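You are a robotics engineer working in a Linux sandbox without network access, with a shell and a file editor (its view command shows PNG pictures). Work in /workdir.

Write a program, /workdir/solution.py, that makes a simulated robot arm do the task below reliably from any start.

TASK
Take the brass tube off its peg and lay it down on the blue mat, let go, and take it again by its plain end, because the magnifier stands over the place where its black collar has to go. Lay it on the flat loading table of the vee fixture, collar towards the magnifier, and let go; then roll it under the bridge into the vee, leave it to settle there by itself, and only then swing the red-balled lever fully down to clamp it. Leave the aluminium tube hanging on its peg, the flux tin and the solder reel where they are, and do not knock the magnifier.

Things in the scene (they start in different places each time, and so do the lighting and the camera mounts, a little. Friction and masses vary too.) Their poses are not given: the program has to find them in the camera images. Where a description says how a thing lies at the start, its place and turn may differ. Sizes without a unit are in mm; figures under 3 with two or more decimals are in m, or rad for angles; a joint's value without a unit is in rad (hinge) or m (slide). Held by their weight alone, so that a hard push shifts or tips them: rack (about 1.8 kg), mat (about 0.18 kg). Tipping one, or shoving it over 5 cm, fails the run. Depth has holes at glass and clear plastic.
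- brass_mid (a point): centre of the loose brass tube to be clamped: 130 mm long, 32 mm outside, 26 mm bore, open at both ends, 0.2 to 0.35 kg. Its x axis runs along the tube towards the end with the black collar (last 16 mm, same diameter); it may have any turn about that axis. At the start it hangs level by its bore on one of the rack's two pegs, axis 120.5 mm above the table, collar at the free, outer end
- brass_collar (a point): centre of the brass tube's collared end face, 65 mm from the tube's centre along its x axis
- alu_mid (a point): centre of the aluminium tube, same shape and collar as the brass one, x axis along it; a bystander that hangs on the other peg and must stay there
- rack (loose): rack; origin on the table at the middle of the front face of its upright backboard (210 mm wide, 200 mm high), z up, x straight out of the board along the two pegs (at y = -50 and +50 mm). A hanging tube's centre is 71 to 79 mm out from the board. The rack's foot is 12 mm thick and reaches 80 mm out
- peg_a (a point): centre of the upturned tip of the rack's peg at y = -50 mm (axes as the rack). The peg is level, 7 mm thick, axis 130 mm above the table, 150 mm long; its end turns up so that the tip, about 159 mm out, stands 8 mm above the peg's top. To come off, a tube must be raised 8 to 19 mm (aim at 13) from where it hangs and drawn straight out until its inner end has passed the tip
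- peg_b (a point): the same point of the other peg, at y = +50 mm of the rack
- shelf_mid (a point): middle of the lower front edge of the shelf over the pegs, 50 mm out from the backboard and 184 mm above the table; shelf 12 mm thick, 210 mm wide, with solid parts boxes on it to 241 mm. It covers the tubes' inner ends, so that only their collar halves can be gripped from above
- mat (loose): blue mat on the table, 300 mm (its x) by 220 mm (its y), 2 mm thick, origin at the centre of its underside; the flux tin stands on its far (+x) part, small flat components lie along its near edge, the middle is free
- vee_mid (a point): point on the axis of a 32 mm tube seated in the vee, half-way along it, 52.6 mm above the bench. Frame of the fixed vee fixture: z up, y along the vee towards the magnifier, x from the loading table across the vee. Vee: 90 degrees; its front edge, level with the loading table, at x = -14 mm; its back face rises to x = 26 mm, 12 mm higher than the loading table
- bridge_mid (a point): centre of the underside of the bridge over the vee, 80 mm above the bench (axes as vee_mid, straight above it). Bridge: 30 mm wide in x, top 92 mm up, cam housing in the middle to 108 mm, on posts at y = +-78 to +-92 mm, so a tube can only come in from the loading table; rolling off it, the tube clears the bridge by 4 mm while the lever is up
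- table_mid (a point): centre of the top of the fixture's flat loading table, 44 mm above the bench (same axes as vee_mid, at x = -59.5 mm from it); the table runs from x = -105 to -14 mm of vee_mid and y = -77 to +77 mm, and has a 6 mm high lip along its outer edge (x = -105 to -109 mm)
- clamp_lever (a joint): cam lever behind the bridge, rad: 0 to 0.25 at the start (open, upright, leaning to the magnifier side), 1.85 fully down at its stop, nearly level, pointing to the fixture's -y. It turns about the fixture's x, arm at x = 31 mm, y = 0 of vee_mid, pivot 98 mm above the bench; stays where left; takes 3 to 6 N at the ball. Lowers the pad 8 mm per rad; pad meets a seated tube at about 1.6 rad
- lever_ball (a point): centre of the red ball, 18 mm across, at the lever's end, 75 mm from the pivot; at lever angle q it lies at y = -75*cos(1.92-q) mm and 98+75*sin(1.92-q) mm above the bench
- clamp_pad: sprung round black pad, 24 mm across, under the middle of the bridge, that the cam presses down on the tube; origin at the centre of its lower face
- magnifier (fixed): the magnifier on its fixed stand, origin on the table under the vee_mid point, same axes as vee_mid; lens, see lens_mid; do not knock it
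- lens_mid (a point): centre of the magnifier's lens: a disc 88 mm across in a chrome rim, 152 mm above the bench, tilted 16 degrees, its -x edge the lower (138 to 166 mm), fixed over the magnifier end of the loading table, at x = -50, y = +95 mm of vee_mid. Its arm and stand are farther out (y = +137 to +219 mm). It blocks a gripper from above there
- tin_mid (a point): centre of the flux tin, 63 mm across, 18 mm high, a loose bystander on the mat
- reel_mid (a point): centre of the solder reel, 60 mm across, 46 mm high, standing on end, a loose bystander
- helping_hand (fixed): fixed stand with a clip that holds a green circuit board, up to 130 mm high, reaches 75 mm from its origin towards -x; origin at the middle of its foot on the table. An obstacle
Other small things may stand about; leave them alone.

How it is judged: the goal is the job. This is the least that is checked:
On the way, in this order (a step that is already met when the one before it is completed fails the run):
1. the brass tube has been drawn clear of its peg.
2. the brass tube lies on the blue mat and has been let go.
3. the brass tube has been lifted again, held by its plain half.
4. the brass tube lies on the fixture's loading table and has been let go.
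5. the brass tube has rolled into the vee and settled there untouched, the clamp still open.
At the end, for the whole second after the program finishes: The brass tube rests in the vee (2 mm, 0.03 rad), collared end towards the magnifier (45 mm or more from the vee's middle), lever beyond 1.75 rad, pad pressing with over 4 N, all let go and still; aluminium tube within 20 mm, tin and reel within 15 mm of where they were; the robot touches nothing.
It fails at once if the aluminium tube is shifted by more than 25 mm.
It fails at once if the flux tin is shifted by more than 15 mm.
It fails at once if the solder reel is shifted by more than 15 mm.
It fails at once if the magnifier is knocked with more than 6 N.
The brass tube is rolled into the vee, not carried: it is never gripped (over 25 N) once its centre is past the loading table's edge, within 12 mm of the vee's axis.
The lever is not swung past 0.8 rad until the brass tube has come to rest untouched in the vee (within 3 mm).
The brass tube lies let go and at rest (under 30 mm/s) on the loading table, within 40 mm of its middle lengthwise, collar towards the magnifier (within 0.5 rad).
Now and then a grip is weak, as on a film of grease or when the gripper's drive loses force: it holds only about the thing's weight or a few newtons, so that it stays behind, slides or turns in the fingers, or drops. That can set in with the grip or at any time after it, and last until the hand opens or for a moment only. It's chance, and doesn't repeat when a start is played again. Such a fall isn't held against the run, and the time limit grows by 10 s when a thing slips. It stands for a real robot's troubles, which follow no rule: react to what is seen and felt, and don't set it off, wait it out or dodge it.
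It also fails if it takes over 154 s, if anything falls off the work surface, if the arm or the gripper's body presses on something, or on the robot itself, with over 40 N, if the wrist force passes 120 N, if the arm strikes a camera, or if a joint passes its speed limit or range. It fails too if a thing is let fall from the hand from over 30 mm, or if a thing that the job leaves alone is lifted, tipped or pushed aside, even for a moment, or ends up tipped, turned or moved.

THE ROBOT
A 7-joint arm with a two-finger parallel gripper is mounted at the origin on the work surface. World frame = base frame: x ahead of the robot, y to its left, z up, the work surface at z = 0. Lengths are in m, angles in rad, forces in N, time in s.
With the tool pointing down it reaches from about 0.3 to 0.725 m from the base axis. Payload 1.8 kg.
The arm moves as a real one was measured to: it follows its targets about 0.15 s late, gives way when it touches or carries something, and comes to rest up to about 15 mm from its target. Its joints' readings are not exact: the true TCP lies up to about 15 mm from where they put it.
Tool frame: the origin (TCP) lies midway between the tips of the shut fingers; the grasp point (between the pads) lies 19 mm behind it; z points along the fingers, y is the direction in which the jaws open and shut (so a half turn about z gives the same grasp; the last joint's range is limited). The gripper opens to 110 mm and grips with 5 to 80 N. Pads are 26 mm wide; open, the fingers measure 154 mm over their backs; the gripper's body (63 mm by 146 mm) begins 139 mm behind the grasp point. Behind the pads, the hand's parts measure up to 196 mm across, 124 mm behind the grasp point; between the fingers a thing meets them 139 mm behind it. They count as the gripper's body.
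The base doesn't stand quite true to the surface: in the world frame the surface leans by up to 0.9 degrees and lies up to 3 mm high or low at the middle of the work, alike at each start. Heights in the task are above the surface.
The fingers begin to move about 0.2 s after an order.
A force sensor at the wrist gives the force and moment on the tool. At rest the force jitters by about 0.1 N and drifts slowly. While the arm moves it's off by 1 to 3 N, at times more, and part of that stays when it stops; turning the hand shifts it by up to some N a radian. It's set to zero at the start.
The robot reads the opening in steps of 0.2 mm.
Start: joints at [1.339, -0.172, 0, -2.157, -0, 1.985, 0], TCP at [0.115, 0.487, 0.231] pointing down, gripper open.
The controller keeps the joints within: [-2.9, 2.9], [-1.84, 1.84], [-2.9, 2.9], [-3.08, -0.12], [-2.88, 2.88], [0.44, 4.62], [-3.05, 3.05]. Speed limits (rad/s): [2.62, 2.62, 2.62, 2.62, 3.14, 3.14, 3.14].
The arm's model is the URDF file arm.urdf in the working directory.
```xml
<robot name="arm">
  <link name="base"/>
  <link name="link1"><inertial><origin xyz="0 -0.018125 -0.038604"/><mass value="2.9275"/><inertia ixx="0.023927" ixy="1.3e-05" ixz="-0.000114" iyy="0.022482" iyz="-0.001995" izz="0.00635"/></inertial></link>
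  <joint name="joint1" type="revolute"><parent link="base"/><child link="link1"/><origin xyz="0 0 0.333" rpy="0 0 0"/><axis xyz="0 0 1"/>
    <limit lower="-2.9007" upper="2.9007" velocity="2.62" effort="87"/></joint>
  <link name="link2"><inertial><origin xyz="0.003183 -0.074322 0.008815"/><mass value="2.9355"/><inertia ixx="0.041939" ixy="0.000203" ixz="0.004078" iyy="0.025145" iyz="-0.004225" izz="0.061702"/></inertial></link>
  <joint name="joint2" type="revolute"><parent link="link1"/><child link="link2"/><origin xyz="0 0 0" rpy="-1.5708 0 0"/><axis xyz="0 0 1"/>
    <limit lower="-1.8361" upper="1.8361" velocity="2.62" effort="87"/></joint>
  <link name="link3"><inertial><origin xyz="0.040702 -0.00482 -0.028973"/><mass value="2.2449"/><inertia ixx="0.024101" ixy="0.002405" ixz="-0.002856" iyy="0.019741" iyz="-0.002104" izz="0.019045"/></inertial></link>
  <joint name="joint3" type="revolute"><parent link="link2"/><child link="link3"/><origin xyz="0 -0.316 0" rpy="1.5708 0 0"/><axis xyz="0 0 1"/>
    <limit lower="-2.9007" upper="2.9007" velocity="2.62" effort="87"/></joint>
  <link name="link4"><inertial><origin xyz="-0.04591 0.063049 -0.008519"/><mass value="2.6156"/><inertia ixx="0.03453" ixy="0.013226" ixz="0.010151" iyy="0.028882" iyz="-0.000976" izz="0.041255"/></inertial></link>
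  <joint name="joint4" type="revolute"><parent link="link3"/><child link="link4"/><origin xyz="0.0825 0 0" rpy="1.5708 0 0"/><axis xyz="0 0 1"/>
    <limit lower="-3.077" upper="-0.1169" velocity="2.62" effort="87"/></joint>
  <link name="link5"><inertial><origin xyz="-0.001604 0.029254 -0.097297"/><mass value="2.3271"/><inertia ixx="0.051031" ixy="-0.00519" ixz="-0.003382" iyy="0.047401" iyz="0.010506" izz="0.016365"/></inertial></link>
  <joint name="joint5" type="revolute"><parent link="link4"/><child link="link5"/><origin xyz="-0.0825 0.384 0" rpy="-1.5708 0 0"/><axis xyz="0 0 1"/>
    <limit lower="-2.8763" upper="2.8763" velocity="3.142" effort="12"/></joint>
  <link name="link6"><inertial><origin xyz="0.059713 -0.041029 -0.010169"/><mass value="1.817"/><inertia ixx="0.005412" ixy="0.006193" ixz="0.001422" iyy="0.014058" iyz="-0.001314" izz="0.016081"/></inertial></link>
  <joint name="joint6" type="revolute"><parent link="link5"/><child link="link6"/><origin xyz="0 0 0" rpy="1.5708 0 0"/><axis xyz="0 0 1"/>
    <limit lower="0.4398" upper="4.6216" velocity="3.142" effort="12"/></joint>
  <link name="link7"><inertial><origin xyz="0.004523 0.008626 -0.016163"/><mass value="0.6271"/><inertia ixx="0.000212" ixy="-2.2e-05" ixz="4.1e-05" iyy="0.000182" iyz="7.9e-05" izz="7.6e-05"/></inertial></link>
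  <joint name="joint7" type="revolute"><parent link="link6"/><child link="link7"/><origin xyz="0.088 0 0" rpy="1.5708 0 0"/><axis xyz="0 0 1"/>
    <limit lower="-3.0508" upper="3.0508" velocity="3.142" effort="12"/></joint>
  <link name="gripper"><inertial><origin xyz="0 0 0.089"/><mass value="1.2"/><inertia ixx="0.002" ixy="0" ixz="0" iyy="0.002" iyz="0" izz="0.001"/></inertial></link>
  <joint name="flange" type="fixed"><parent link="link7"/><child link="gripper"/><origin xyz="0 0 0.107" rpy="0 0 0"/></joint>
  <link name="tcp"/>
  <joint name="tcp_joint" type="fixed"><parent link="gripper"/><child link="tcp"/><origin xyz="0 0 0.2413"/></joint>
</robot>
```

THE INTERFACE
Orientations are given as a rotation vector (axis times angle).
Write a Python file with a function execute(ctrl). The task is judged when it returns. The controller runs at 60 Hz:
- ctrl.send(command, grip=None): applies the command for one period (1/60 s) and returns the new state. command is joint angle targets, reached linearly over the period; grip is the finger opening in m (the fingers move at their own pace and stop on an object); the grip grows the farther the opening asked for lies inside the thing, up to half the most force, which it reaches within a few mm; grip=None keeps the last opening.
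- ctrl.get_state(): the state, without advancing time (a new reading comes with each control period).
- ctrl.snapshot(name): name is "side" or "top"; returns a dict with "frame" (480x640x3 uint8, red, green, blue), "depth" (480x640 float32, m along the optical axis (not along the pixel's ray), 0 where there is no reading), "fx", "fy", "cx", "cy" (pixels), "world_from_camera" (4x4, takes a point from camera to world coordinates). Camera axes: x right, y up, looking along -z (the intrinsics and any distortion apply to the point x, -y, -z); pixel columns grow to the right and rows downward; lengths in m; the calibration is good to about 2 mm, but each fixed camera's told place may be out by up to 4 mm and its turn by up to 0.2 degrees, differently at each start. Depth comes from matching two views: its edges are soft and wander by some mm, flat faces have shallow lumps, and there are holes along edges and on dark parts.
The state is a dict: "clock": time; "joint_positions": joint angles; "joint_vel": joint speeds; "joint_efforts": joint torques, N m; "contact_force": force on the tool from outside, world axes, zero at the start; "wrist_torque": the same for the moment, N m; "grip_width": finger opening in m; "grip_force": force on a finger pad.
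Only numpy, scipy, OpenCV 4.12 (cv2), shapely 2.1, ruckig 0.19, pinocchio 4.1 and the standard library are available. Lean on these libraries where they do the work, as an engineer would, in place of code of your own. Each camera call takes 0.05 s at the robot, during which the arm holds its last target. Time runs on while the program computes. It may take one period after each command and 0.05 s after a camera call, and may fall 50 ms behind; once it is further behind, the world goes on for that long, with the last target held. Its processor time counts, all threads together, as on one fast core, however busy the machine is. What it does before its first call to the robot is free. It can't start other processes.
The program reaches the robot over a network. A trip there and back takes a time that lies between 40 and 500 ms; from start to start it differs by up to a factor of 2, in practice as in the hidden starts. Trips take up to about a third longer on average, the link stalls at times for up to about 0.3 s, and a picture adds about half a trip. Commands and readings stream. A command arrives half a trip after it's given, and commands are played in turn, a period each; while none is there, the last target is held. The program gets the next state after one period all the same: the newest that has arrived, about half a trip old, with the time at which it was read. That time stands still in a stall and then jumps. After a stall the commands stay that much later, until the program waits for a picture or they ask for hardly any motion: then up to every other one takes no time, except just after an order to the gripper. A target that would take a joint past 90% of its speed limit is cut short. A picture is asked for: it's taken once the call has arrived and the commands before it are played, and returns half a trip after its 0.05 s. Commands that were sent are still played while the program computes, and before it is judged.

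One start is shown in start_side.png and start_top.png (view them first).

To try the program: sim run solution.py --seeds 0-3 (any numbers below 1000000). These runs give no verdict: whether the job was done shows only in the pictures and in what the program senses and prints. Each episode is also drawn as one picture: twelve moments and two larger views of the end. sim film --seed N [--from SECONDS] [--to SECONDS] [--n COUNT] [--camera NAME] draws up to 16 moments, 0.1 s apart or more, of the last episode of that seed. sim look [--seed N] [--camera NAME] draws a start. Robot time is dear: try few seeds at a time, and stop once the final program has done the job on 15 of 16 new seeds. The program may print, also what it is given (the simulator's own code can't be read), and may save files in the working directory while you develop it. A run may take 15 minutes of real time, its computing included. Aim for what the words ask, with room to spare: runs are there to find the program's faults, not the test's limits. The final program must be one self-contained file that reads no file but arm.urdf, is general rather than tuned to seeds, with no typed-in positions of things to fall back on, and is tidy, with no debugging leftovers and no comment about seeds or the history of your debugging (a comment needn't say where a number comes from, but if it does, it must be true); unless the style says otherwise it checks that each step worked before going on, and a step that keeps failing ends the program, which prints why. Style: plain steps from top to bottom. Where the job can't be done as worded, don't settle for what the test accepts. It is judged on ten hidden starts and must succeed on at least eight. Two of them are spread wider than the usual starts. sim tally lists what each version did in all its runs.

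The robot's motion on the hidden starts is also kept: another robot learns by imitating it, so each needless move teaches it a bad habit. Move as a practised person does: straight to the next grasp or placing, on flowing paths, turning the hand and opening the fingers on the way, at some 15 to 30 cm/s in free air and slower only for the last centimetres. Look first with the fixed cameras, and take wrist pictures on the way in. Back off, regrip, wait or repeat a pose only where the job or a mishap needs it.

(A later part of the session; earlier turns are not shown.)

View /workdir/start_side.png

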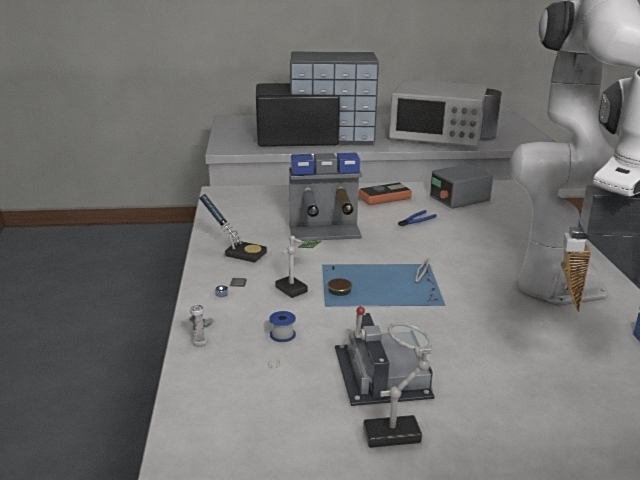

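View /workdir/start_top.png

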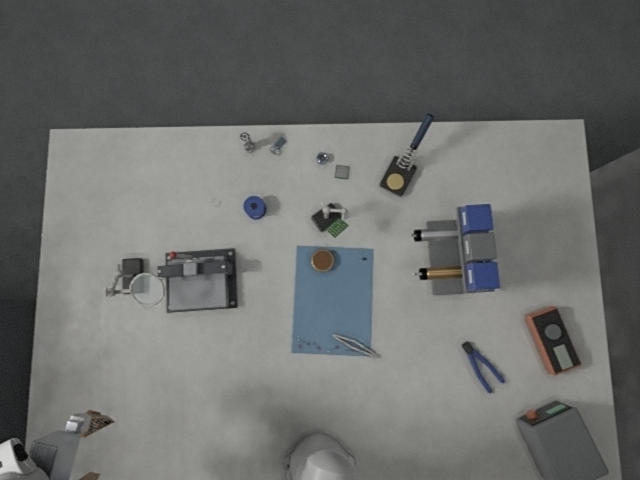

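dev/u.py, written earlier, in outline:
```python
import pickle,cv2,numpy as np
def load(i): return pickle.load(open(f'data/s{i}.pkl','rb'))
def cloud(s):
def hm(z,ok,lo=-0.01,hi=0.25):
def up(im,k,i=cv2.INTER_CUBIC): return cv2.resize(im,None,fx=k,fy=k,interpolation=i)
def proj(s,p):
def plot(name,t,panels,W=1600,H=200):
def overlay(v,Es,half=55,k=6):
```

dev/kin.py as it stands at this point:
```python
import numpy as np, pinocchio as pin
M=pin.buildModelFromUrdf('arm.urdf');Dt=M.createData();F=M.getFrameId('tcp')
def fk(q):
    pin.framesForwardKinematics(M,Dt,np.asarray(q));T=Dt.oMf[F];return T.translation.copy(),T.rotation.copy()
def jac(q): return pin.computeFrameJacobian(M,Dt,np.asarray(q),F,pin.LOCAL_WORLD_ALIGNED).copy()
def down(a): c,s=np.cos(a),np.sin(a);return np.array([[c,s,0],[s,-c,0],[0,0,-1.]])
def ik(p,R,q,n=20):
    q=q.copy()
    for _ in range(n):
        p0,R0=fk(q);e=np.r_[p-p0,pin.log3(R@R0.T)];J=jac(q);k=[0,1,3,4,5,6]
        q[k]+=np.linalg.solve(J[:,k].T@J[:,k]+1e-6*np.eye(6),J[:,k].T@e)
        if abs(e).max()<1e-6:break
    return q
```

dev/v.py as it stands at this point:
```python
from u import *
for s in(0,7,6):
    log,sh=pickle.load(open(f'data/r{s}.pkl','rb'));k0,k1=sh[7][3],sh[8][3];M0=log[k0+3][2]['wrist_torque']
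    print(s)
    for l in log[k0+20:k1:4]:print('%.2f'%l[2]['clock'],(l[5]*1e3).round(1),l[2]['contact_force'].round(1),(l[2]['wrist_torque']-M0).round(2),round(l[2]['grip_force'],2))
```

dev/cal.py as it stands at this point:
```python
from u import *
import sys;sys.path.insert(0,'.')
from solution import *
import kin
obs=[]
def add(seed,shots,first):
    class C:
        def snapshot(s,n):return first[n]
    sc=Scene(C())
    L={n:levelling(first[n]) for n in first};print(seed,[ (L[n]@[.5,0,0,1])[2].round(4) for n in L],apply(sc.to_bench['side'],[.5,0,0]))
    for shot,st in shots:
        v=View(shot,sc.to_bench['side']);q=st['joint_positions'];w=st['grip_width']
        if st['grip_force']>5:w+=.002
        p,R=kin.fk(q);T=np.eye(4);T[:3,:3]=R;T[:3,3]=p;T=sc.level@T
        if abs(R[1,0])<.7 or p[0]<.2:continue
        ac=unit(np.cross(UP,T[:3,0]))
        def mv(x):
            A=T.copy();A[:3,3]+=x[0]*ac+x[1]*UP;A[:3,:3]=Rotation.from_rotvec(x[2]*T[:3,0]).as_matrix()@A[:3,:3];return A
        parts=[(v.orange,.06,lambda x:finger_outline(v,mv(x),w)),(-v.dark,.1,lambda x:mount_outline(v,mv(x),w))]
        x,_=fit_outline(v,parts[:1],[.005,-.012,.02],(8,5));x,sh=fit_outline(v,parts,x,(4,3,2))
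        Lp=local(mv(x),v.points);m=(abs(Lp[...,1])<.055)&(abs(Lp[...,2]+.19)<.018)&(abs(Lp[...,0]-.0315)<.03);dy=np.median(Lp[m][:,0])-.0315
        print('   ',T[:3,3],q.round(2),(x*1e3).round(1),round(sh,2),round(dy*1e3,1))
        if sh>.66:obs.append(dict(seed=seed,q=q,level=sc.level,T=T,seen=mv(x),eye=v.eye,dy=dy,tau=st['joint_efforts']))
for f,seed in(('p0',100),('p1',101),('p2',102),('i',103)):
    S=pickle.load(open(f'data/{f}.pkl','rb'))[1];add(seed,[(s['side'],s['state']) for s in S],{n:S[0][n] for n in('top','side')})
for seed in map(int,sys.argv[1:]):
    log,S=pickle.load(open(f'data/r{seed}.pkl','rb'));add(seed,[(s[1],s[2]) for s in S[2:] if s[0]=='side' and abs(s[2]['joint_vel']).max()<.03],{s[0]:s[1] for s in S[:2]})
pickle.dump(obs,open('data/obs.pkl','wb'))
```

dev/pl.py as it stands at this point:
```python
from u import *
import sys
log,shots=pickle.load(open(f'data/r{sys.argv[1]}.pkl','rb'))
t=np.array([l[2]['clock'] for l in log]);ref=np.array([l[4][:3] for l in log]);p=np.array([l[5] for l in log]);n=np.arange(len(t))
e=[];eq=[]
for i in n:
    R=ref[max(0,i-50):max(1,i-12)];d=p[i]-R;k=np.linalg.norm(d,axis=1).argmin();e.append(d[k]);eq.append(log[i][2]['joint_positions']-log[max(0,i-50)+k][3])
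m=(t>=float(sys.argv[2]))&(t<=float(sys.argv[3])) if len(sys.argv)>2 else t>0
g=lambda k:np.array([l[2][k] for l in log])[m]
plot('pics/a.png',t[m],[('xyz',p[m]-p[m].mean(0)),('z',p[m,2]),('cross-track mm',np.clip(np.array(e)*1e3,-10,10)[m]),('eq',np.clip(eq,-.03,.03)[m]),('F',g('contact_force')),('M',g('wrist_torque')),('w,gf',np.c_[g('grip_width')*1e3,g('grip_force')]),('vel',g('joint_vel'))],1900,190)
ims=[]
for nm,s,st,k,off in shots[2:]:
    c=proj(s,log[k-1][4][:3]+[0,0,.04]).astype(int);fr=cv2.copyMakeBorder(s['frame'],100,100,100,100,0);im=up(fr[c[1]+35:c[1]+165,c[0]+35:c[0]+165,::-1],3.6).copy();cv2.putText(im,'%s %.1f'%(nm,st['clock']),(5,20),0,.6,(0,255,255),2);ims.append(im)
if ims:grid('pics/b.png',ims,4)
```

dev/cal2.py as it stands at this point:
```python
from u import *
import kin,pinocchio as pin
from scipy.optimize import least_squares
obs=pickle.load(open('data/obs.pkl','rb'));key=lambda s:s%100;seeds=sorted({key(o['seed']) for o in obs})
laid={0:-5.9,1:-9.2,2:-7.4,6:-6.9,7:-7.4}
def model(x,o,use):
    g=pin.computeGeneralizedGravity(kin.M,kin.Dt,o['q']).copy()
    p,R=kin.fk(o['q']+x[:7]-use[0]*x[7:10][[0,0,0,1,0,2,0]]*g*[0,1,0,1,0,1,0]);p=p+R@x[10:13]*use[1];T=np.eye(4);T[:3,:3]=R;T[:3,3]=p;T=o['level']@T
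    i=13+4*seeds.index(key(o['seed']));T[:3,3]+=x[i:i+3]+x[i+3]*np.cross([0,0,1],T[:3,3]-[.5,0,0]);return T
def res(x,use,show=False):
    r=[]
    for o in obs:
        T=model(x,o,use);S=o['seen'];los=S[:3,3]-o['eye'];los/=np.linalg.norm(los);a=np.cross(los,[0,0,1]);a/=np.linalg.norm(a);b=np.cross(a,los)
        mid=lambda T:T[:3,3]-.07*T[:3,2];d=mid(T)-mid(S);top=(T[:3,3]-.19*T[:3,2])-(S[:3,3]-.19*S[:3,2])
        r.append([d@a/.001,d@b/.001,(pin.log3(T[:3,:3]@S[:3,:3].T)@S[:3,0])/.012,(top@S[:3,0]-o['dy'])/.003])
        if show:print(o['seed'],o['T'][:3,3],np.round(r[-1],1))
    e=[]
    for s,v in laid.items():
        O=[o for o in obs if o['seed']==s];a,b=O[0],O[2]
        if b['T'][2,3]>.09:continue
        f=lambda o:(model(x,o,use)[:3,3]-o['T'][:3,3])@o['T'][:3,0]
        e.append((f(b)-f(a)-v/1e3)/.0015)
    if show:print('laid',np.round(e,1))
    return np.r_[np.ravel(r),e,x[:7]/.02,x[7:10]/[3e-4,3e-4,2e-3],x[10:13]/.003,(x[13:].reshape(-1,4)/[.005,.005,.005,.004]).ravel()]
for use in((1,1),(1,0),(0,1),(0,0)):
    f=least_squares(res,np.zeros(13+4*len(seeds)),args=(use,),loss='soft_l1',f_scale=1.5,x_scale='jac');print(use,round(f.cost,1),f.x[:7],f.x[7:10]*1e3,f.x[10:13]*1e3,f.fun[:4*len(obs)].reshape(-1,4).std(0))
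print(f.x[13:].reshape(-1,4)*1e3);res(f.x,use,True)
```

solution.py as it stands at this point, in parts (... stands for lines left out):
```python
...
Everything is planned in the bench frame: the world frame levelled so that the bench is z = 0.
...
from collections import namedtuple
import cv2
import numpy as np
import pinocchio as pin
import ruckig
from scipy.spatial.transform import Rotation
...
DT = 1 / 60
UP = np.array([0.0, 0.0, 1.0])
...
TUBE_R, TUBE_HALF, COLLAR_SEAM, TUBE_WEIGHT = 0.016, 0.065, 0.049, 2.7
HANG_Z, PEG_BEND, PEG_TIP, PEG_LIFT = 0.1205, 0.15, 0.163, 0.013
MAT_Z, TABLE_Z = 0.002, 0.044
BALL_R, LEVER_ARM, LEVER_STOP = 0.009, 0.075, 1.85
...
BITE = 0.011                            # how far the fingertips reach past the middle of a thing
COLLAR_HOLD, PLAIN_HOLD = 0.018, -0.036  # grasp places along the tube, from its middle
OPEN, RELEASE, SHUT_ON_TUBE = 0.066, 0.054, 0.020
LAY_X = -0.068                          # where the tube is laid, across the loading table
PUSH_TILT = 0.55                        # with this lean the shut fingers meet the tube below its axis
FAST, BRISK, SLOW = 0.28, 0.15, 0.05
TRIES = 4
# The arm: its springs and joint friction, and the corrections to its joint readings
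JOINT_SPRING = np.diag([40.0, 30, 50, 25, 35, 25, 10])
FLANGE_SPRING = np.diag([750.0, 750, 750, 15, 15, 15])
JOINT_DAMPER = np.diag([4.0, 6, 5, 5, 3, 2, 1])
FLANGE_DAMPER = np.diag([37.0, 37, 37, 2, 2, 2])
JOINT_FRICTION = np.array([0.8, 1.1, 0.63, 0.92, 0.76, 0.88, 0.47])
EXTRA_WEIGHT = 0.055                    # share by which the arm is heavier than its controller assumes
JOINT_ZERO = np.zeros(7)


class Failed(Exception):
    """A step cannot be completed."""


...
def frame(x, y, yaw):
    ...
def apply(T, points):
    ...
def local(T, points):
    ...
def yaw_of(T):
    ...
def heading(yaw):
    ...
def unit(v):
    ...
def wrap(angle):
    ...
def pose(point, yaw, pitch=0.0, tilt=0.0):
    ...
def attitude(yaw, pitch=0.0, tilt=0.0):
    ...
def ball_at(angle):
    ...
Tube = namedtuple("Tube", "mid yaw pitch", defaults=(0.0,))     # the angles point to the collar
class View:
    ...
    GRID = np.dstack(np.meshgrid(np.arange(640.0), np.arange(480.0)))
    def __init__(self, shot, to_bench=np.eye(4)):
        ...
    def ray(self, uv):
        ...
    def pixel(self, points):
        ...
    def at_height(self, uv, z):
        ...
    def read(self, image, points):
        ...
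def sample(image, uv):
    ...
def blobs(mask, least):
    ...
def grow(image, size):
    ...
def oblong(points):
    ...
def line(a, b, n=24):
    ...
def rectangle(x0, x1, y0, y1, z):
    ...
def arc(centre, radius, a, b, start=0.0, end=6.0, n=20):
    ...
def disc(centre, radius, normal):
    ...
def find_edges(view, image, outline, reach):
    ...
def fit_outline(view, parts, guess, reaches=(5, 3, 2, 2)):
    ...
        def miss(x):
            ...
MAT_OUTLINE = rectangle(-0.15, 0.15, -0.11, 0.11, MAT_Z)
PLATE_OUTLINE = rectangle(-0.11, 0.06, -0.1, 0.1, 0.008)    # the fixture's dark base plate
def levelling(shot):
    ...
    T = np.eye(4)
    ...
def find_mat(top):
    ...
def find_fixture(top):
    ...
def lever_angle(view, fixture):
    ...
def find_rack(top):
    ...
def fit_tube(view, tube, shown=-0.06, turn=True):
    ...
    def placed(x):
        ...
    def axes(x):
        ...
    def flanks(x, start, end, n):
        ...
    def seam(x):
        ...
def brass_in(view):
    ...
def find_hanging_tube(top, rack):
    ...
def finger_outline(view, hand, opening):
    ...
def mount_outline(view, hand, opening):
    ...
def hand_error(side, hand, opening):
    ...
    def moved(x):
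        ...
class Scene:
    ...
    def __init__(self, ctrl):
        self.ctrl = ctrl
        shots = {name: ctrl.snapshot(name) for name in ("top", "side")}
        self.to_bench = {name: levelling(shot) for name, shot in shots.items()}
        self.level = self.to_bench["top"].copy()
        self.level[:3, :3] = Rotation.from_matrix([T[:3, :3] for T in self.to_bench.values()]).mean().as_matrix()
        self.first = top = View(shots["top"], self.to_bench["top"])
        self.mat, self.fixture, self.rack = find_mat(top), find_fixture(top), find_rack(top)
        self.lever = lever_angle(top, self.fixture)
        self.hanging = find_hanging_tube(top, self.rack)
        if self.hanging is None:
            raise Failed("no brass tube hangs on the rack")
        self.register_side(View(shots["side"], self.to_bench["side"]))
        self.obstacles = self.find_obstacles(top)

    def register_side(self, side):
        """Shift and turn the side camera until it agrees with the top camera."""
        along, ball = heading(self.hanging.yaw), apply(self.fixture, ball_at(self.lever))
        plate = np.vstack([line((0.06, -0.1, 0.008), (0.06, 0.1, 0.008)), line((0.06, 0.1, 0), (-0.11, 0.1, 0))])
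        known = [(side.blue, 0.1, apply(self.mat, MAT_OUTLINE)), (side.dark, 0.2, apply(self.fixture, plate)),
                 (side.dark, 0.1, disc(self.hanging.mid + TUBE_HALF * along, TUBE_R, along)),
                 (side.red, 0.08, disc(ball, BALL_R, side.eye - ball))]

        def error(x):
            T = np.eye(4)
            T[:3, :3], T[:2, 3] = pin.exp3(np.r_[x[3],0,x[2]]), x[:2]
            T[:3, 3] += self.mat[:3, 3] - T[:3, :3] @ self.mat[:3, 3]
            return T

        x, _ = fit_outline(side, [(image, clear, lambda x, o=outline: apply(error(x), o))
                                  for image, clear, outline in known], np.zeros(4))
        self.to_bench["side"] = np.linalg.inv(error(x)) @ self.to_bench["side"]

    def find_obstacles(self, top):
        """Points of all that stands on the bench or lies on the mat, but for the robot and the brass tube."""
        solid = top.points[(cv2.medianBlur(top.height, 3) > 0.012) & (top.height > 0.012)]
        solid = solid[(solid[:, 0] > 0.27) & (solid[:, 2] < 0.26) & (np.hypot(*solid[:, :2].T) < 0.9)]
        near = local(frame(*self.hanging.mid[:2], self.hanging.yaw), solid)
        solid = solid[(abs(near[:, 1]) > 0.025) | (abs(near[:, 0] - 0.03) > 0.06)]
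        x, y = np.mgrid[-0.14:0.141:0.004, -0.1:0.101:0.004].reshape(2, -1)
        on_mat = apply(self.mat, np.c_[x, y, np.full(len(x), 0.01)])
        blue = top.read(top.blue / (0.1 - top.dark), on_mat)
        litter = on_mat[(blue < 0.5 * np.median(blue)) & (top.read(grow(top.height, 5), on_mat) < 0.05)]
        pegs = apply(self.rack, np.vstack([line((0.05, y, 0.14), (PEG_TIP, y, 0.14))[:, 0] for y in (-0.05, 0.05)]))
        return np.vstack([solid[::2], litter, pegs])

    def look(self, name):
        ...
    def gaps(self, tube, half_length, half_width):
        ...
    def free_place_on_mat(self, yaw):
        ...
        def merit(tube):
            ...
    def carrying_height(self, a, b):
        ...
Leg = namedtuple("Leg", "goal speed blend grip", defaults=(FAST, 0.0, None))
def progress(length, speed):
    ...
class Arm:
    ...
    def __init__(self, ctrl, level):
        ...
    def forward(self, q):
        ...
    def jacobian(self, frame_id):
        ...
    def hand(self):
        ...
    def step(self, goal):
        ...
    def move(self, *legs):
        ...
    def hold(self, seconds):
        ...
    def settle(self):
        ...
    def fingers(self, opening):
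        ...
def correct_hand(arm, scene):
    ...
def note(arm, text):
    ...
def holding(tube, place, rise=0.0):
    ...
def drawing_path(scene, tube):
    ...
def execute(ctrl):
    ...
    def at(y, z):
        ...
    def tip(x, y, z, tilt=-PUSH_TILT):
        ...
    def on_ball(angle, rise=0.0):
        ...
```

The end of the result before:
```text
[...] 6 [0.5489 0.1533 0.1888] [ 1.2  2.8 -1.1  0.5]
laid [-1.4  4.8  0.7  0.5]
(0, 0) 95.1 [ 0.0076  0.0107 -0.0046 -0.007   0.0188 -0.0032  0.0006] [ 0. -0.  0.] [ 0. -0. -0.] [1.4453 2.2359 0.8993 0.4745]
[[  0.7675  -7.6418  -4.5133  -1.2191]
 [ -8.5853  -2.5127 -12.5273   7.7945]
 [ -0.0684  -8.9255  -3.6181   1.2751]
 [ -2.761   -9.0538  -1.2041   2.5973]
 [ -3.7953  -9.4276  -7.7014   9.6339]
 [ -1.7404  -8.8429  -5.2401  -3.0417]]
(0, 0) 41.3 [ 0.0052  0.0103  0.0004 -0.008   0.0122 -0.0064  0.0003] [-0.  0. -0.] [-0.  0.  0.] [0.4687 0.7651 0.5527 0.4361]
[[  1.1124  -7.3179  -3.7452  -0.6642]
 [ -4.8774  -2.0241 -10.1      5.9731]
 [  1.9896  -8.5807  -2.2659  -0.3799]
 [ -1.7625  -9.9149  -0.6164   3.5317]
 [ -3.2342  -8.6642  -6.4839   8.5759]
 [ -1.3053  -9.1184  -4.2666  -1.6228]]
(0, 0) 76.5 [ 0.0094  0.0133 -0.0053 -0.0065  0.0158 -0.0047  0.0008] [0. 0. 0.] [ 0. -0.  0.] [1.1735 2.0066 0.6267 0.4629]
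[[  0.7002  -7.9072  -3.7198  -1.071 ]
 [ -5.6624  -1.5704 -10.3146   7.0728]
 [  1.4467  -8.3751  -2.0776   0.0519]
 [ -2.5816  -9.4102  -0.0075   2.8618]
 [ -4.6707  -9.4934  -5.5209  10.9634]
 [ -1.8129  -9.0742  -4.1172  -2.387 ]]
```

```bash
cd /workdir; python - <<'E'
s=open('/tmp/s5.py').read()
a=s.index('        def error(x):\n            T = np.eye(4)');b=s.index('    def find_obstacles')
s=s[:a]+'''        x, _ = fit_outline(side, [(image, clear, lambda x, o=outline: apply(frame(*x), o))
                                  for image, clear, outline in known], np.zeros(3))
        self.to_bench["side"] = np.linalg.inv(frame(*x)) @ self.to_bench["side"]

'''+s[b:]
s=s.replace("JOINT_ZERO = np.zeros(7)","JOINT_ZERO = np.array([0.005, 0.0103, 0.0004, -0.008, 0.0122, -0.0064, 0.0003])")
open('solution.py','w').write(s)
E
cat > dev/v.py <<'E'
from u import *
import sys;sys.path.insert(0,'.')
from solution import *
import kin
ims=[]
for seed,off in((0,(1.1,-7.3,-3.7)),(7,(-1.3,-9.1,-4.3)),(6,(-3.2,-8.7,-6.5))):
    log,S=pickle.load(open(f'data/r{seed}.pkl','rb'))
    class C:
        def snapshot(s,n):return {s[0]:s[1] for s in S[:2]}[n]
    sc=Scene(C())
    for k in(0,5,7,8):
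        n,shot,st=S[k][:3];v=View(shot,sc.to_bench[n]);v.rgb=shot['frame'];p,R=kin.fk(st['joint_positions']+JOINT_ZERO);T=np.eye(4);T[:3,:3]=R;T[:3,3]=p;T=sc.level@T;T[:3,3]+=np.array(off)/1e3;w=st['grip_width']/2
        E=[apply(T,np.vstack([line((x,s*w,0),(x,s*(w+.034),-.083),10)[:,0] for x in(-.013,.013) for s in((1,) if k==0 else (1,-1))]+[line((-.013,w,0),(.013,w,0),4)[:,0]]))]
        ims.append(overlay(v,E,30,8))
grid('pics/a.png',ims,4)
E
python dev/v.py
```

View /workdir/pics/a.png

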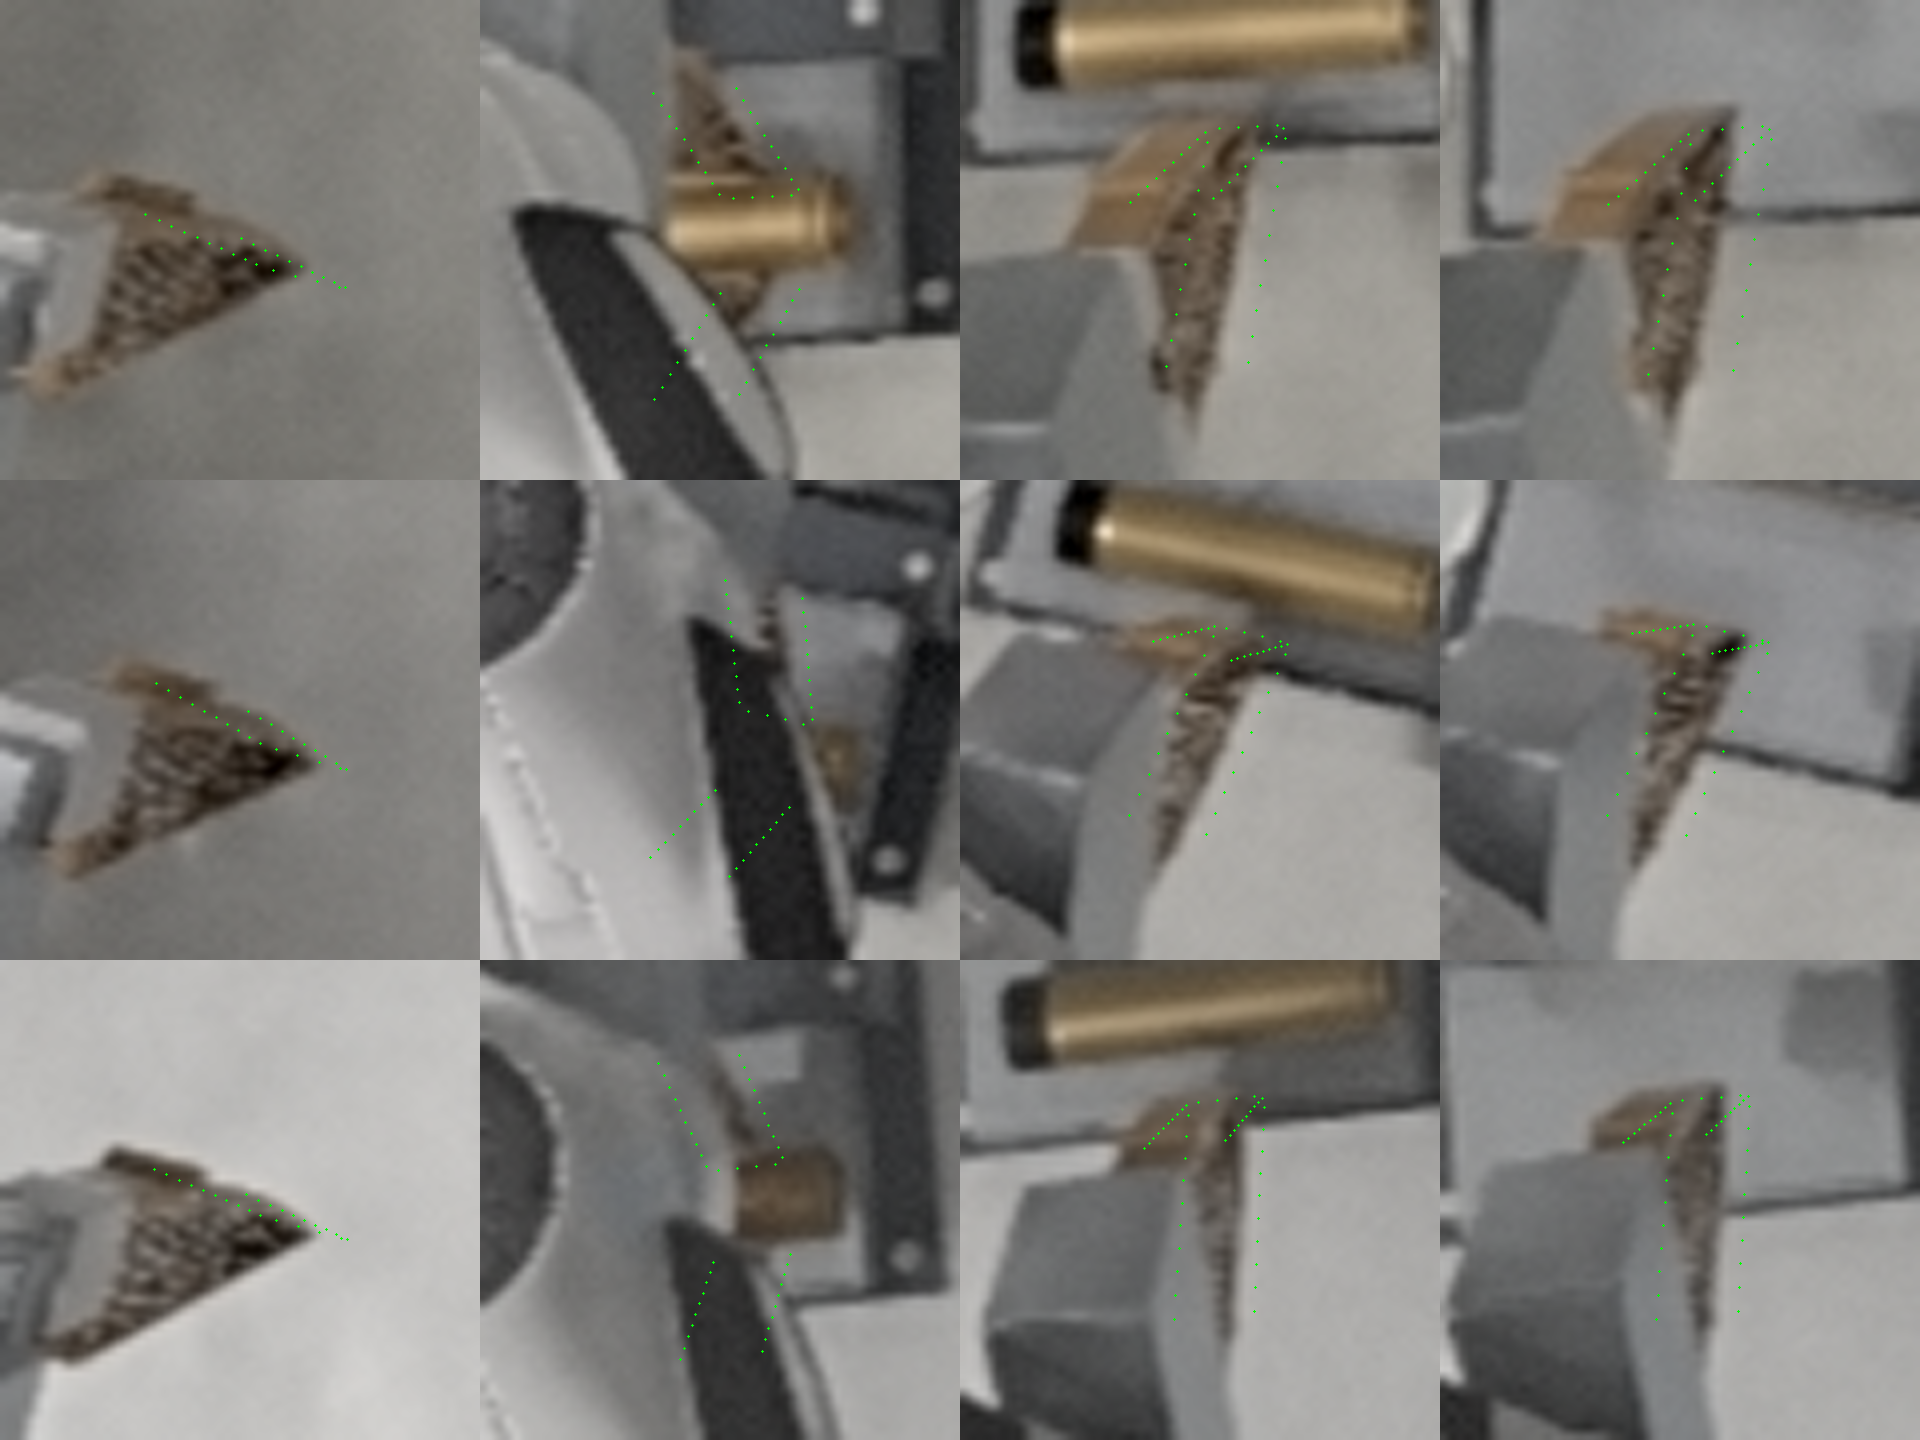

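```bash
cd /workdir; python - <<'E'
s=open('solution.py').read()
a=s.index('        self.level = self.to_bench["top"].copy()');b=s.index('        self.first = top')
s=s[:a]+s[b:]
s=s.replace('''        self.obstacles = self.find_obstacles(top)
''','''        self.level = np.mean(list(self.to_bench.values()), axis=0)     # from the robot's world frame
        self.obstacles = self.find_obstacles(top)
''')
open('solution.py','w').write(s)
s=open('dev/cal.py').read()
s=s.replace("def add(seed,shots,first):","tops=[];ims=[]\ndef add(seed,shots,first,tshots=()):")
s=s.replace("    for shot,st in shots:","""    for shot,st in tshots:
        v=View(shot,sc.to_bench['top']);v.rgb=shot['frame'];q=st['joint_positions'];w=st['grip_width']
        p,R=kin.fk(q+JOINT_ZERO);T=np.eye(4);T[:3,:3]=R;T[:3,3]=p;T=sc.level@T
        if not(p[0]<.2 or R[2,2]>-.95):continue
        def mv(x):
            A=T.copy();A[:2,3]+=x;return A
        def ol(x):
            E=finger_outline(v,mv(x),w);L=local(mv(x),E[:,0]);return E[(L[:,2]>-.075)&((L[:,1]>0)|(p[0]>.2))]
        x,sh=fit_outline(v,[(v.orange,.06,ol)],[0,0],(5,3,2));ims.append(overlay(v,[ol(x)],25,6));print('  top',T[:3,3],x*1e3,sh)
        if sh>.6:tops.append(dict(seed=seed,q=q,level=sc.level,T=T,seen=mv(x),eye=v.eye))
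    for shot,st in shots:""")
s=s.replace("{n:S[0][n] for n in('top','side')})","{n:S[0][n] for n in('top','side')},[(S[0]['top'],S[0]['state'])])").replace("{s[0]:s[1] for s in S[:2]})","{s[0]:s[1] for s in S[:2]},[(s[1],s[2]) for s in S if s[0]=='top' and abs(s[2]['joint_vel']).max()<.03])")
s=s.replace("[.005,-.012,.02]","[.008,-.012,.02]").replace("pickle.dump(obs,","grid('pics/a.png',ims,6);pickle.dump((obs,tops),")
open('dev/cal.py','w').write(s)
s=open('dev/cal2.py').read()
s=s.replace("obs=pickle","obs,tops=pickle").replace("-o['dy'])","-o['dy']-x[12]*5)").replace("p+R@x[10:13]*use[1]","p+R@np.r_[x[10:12],0]*use[1]")
s=s.replace("    e=[]\n","""    e=[]
    for o in tops:
        T=model(x,o,use);S=o['seen'];mid=lambda T:T[:3,3]-.04*T[:3,2];d=mid(T)-mid(S);los=mid(S)-o['eye'];d=d-los*d[2]/los[2];e+=list(d[:2]/.002)
        if show:print('top',o['seed'],S[:3,3],(d*1e3).round(1))
    n=len(e)
""").replace("np.round(e,1)","np.round(e[n:],1)").replace("[.005,.005,.005,.004]","[.003,.003,.003,.004]")
open('dev/cal2.py','w').write(s)
E
python dev/cal.py 0 1 2 6 7 | grep top; python dev/cal2.py | grep -v "^[0-9]"
```

View /workdir/pics/a.png

```text
  top [0.1092 0.4776 0.2231] [5.4185 5.3782] 0.9655172413793104
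  top [0.1044 0.4809 0.2284] [2.3567 8.5203] 0.9655172413793104
  top [0.1073 0.4773 0.227 ] [8.5926 3.7244] 0.7931034482758621
  top [0.1072 0.4752 0.223 ] [3.3489 4.3934] 0.9310344827586207
  top [0.1092 0.4776 0.223 ] [5.4163 5.3908] 0.9655172413793104
  top [0.3614 0.3261 0.0503] [3.7774 4.1971] 0.975
  top [0.1044 0.4809 0.2284] [2.3604 8.5066] 0.9655172413793104
  top [0.4626 0.1356 0.1312] [-27.8607   7.8535] 0.575
  top [0.448  0.1156 0.1463] [-22.1207   8.9736] 0.175
  top [0.1073 0.4773 0.227 ] [8.6055 3.7633] 0.7931034482758621
  top [0.3853 0.2025 0.0925] [-26.7916  18.3238] 0.225
  top [0.3948 0.1669 0.1241] [16.8378 -6.0346] 0.25
  top [0.1052 0.4737 0.2272] [1.6825 5.2457] 1.0
  top [0.4019 0.2038 0.0515] [-0.7231  0.29  ] 0.625
  top [0.4328 0.1998 0.086 ] [-0.5134  3.6368] 0.8
  top [0.1074 0.4776 0.2252] [1.0684 0.3825] 1.0
  top [0.4975 0.2238 0.0511] [-0.1364  0.0346] 0.65
  top [0.5218 0.2116 0.0931] [ 1.9042 -0.3046] 0.975
(1, 1) 40.1 [-0.0009  0.0056  0.0051 -0.0073  0.0115 -0.0067  0.0002] [0.0476 0.1115 0.0308] [ 4.2951 -0.0092  1.9985] [0.4997 0.8076 0.548  0.4992]
(1, 0) 46.0 [ 0.0031  0.0056  0.004  -0.0076  0.01   -0.0061  0.    ] [0.0553 0.1061 0.1551] [0.     0.     1.9324] [0.5516 0.793  0.5504 0.4842]
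(0, 1) 40.9 [-0.0028  0.0075  0.0068 -0.0091  0.0124 -0.0075  0.0004] [-0. -0. -0.] [4.3296 0.298  1.9861] [0.5151 0.8613 0.5534 0.5049]
(0, 0) 46.9 [ 0.0009  0.0079  0.006  -0.0093  0.011  -0.007   0.0002] [-0. -0.  0.] [-0.      0.      1.9058] [0.5641 0.8456 0.5544 0.4906]
[[ 1.7097  2.854   1.0065 -4.4688]
 [-0.7416  5.364  -1.7668 -2.2314]
 [ 6.1063  2.3087 -0.2651 -3.0679]
 [ 0.1343  0.8859  3.4345 -1.9914]
 [-0.6799  2.9942  0.4571  0.1093]
 [ 2.0592  0.2944  1.2774  0.0314]]
top 100 [0.1147 0.483  0.2231] [-2.5 -0.5  0. ]
top 101 [0.1068 0.4894 0.2284] [-2.1 -3.3  0. ]
top 102 [0.1159 0.481  0.227 ] [-1.5 -0.5  0. ]
top 103 [0.1105 0.4796 0.223 ] [-3.9 -1.3  0. ]
top 0 [0.1146 0.483  0.223 ] [-2.5 -0.5  0. ]
top 0 [0.3652 0.3303 0.0503] [-0.8 -0.5  0. ]
top 1 [0.1068 0.4894 0.2284] [-2.1 -3.3  0. ]
top 2 [0.1159 0.4811 0.227 ] [-1.5 -0.6  0. ]
top 6 [0.1069 0.4789 0.2272] [-3.2 -2.3  0. ]
top 6 [0.4012 0.2041 0.0515] [-0.6  1.8  0. ]
top 6 [0.4323 0.2034 0.086 ] [-0.7 -1.2  0. ]
top 7 [0.1085 0.478  0.2252] [0.  0.3 0. ]
top 7 [0.4974 0.2238 0.0511] [1.9 1.1 0. ]
top 7 [0.5238 0.2113 0.0931] [-0.1  1.4  0. ]
laid [-1.4 -0.6 -0.1]
```

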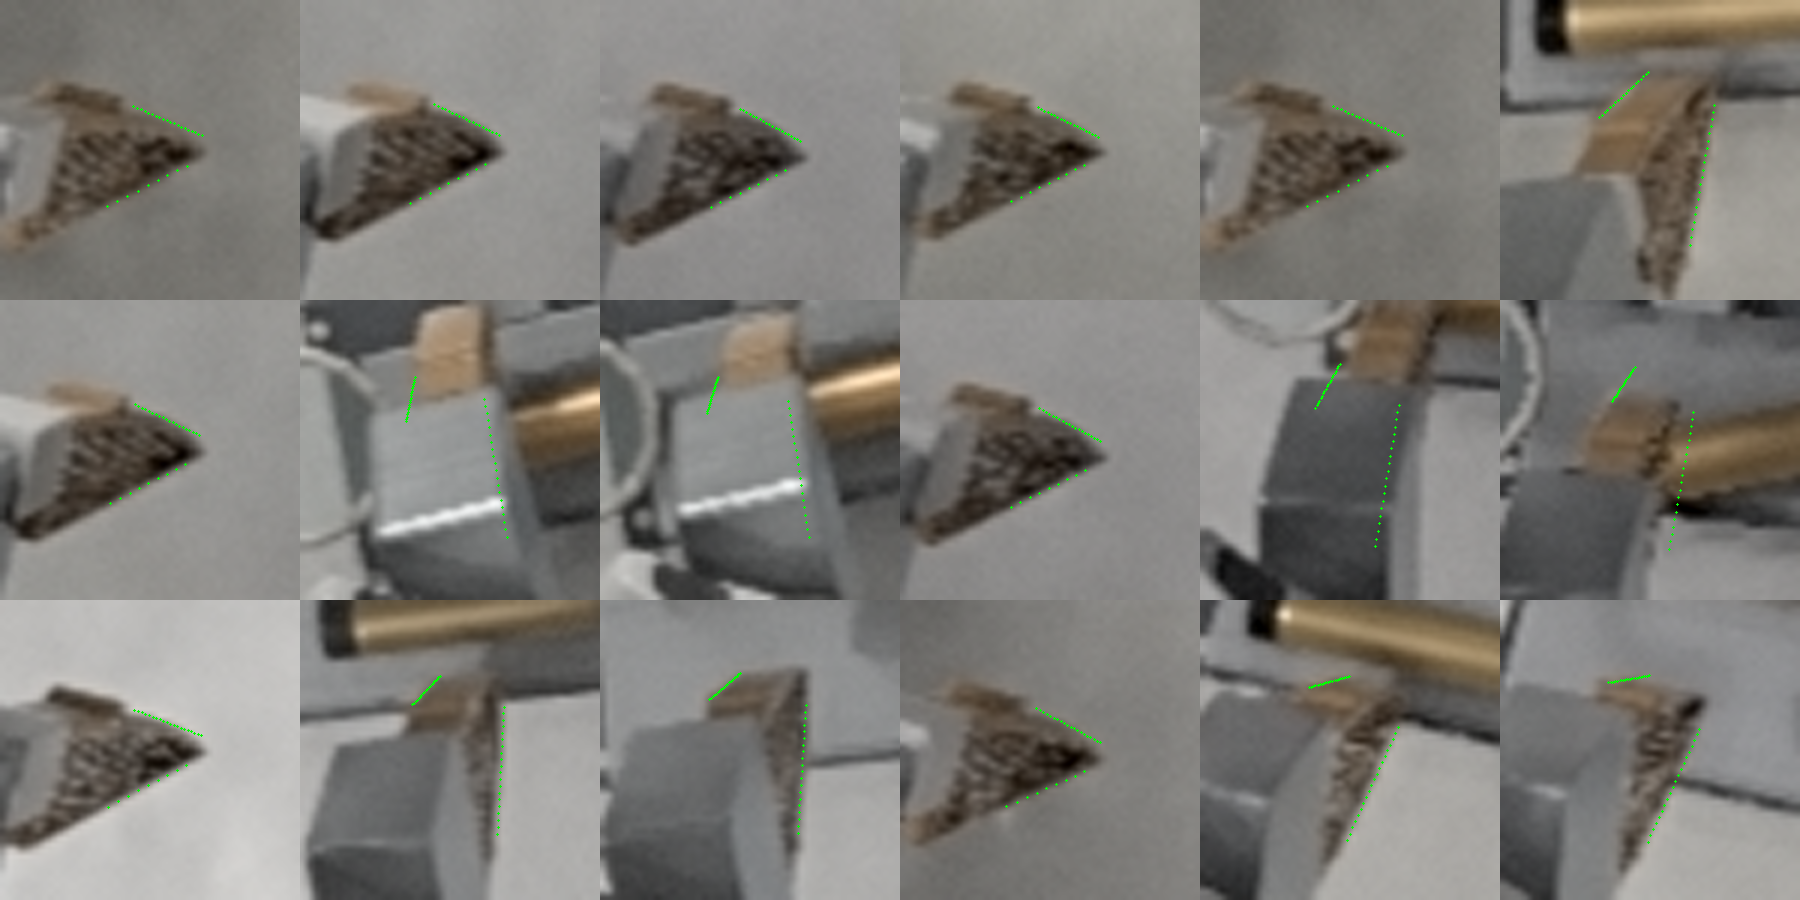

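```bash
cd /workdir; sed -i 's/^JOINT_ZERO = .*/JOINT_ZERO = np.array([0.003, 0.008, 0.006, -0.0093, 0.011, -0.007, 0.0])/' solution.py; cat > dev/v.py <<'E'
from u import *
import sys;sys.path.insert(0,'.')
from solution import *
ims=[]
for seed in(0,2,6,7):
    log,S=pickle.load(open(f'data/r{seed}.pkl','rb'))
    class C:
        def snapshot(s,n):return {s[0]:s[1] for s in S[:2]}[n]
    sc=Scene(C())
    for k in(6,10):
        n,shot,st=S[k][:3];v=View(shot,sc.to_bench[n]);c=v.pixel(apply(sc.fixture,[-.03,0,.07])).astype(int);sl=np.s_[c[1]-40:c[1]+40,c[0]-40:c[0]+40]
        ims+=[up(shot['frame'][sl][...,::-1],6),up(hm((v.orange/(.1-v.dark))[sl],v.dark[sl]<1,0,.5),6,0)]
grid('pics/a.png',ims,4)
E
python dev/v.py
```

View /workdir/pics/a.png

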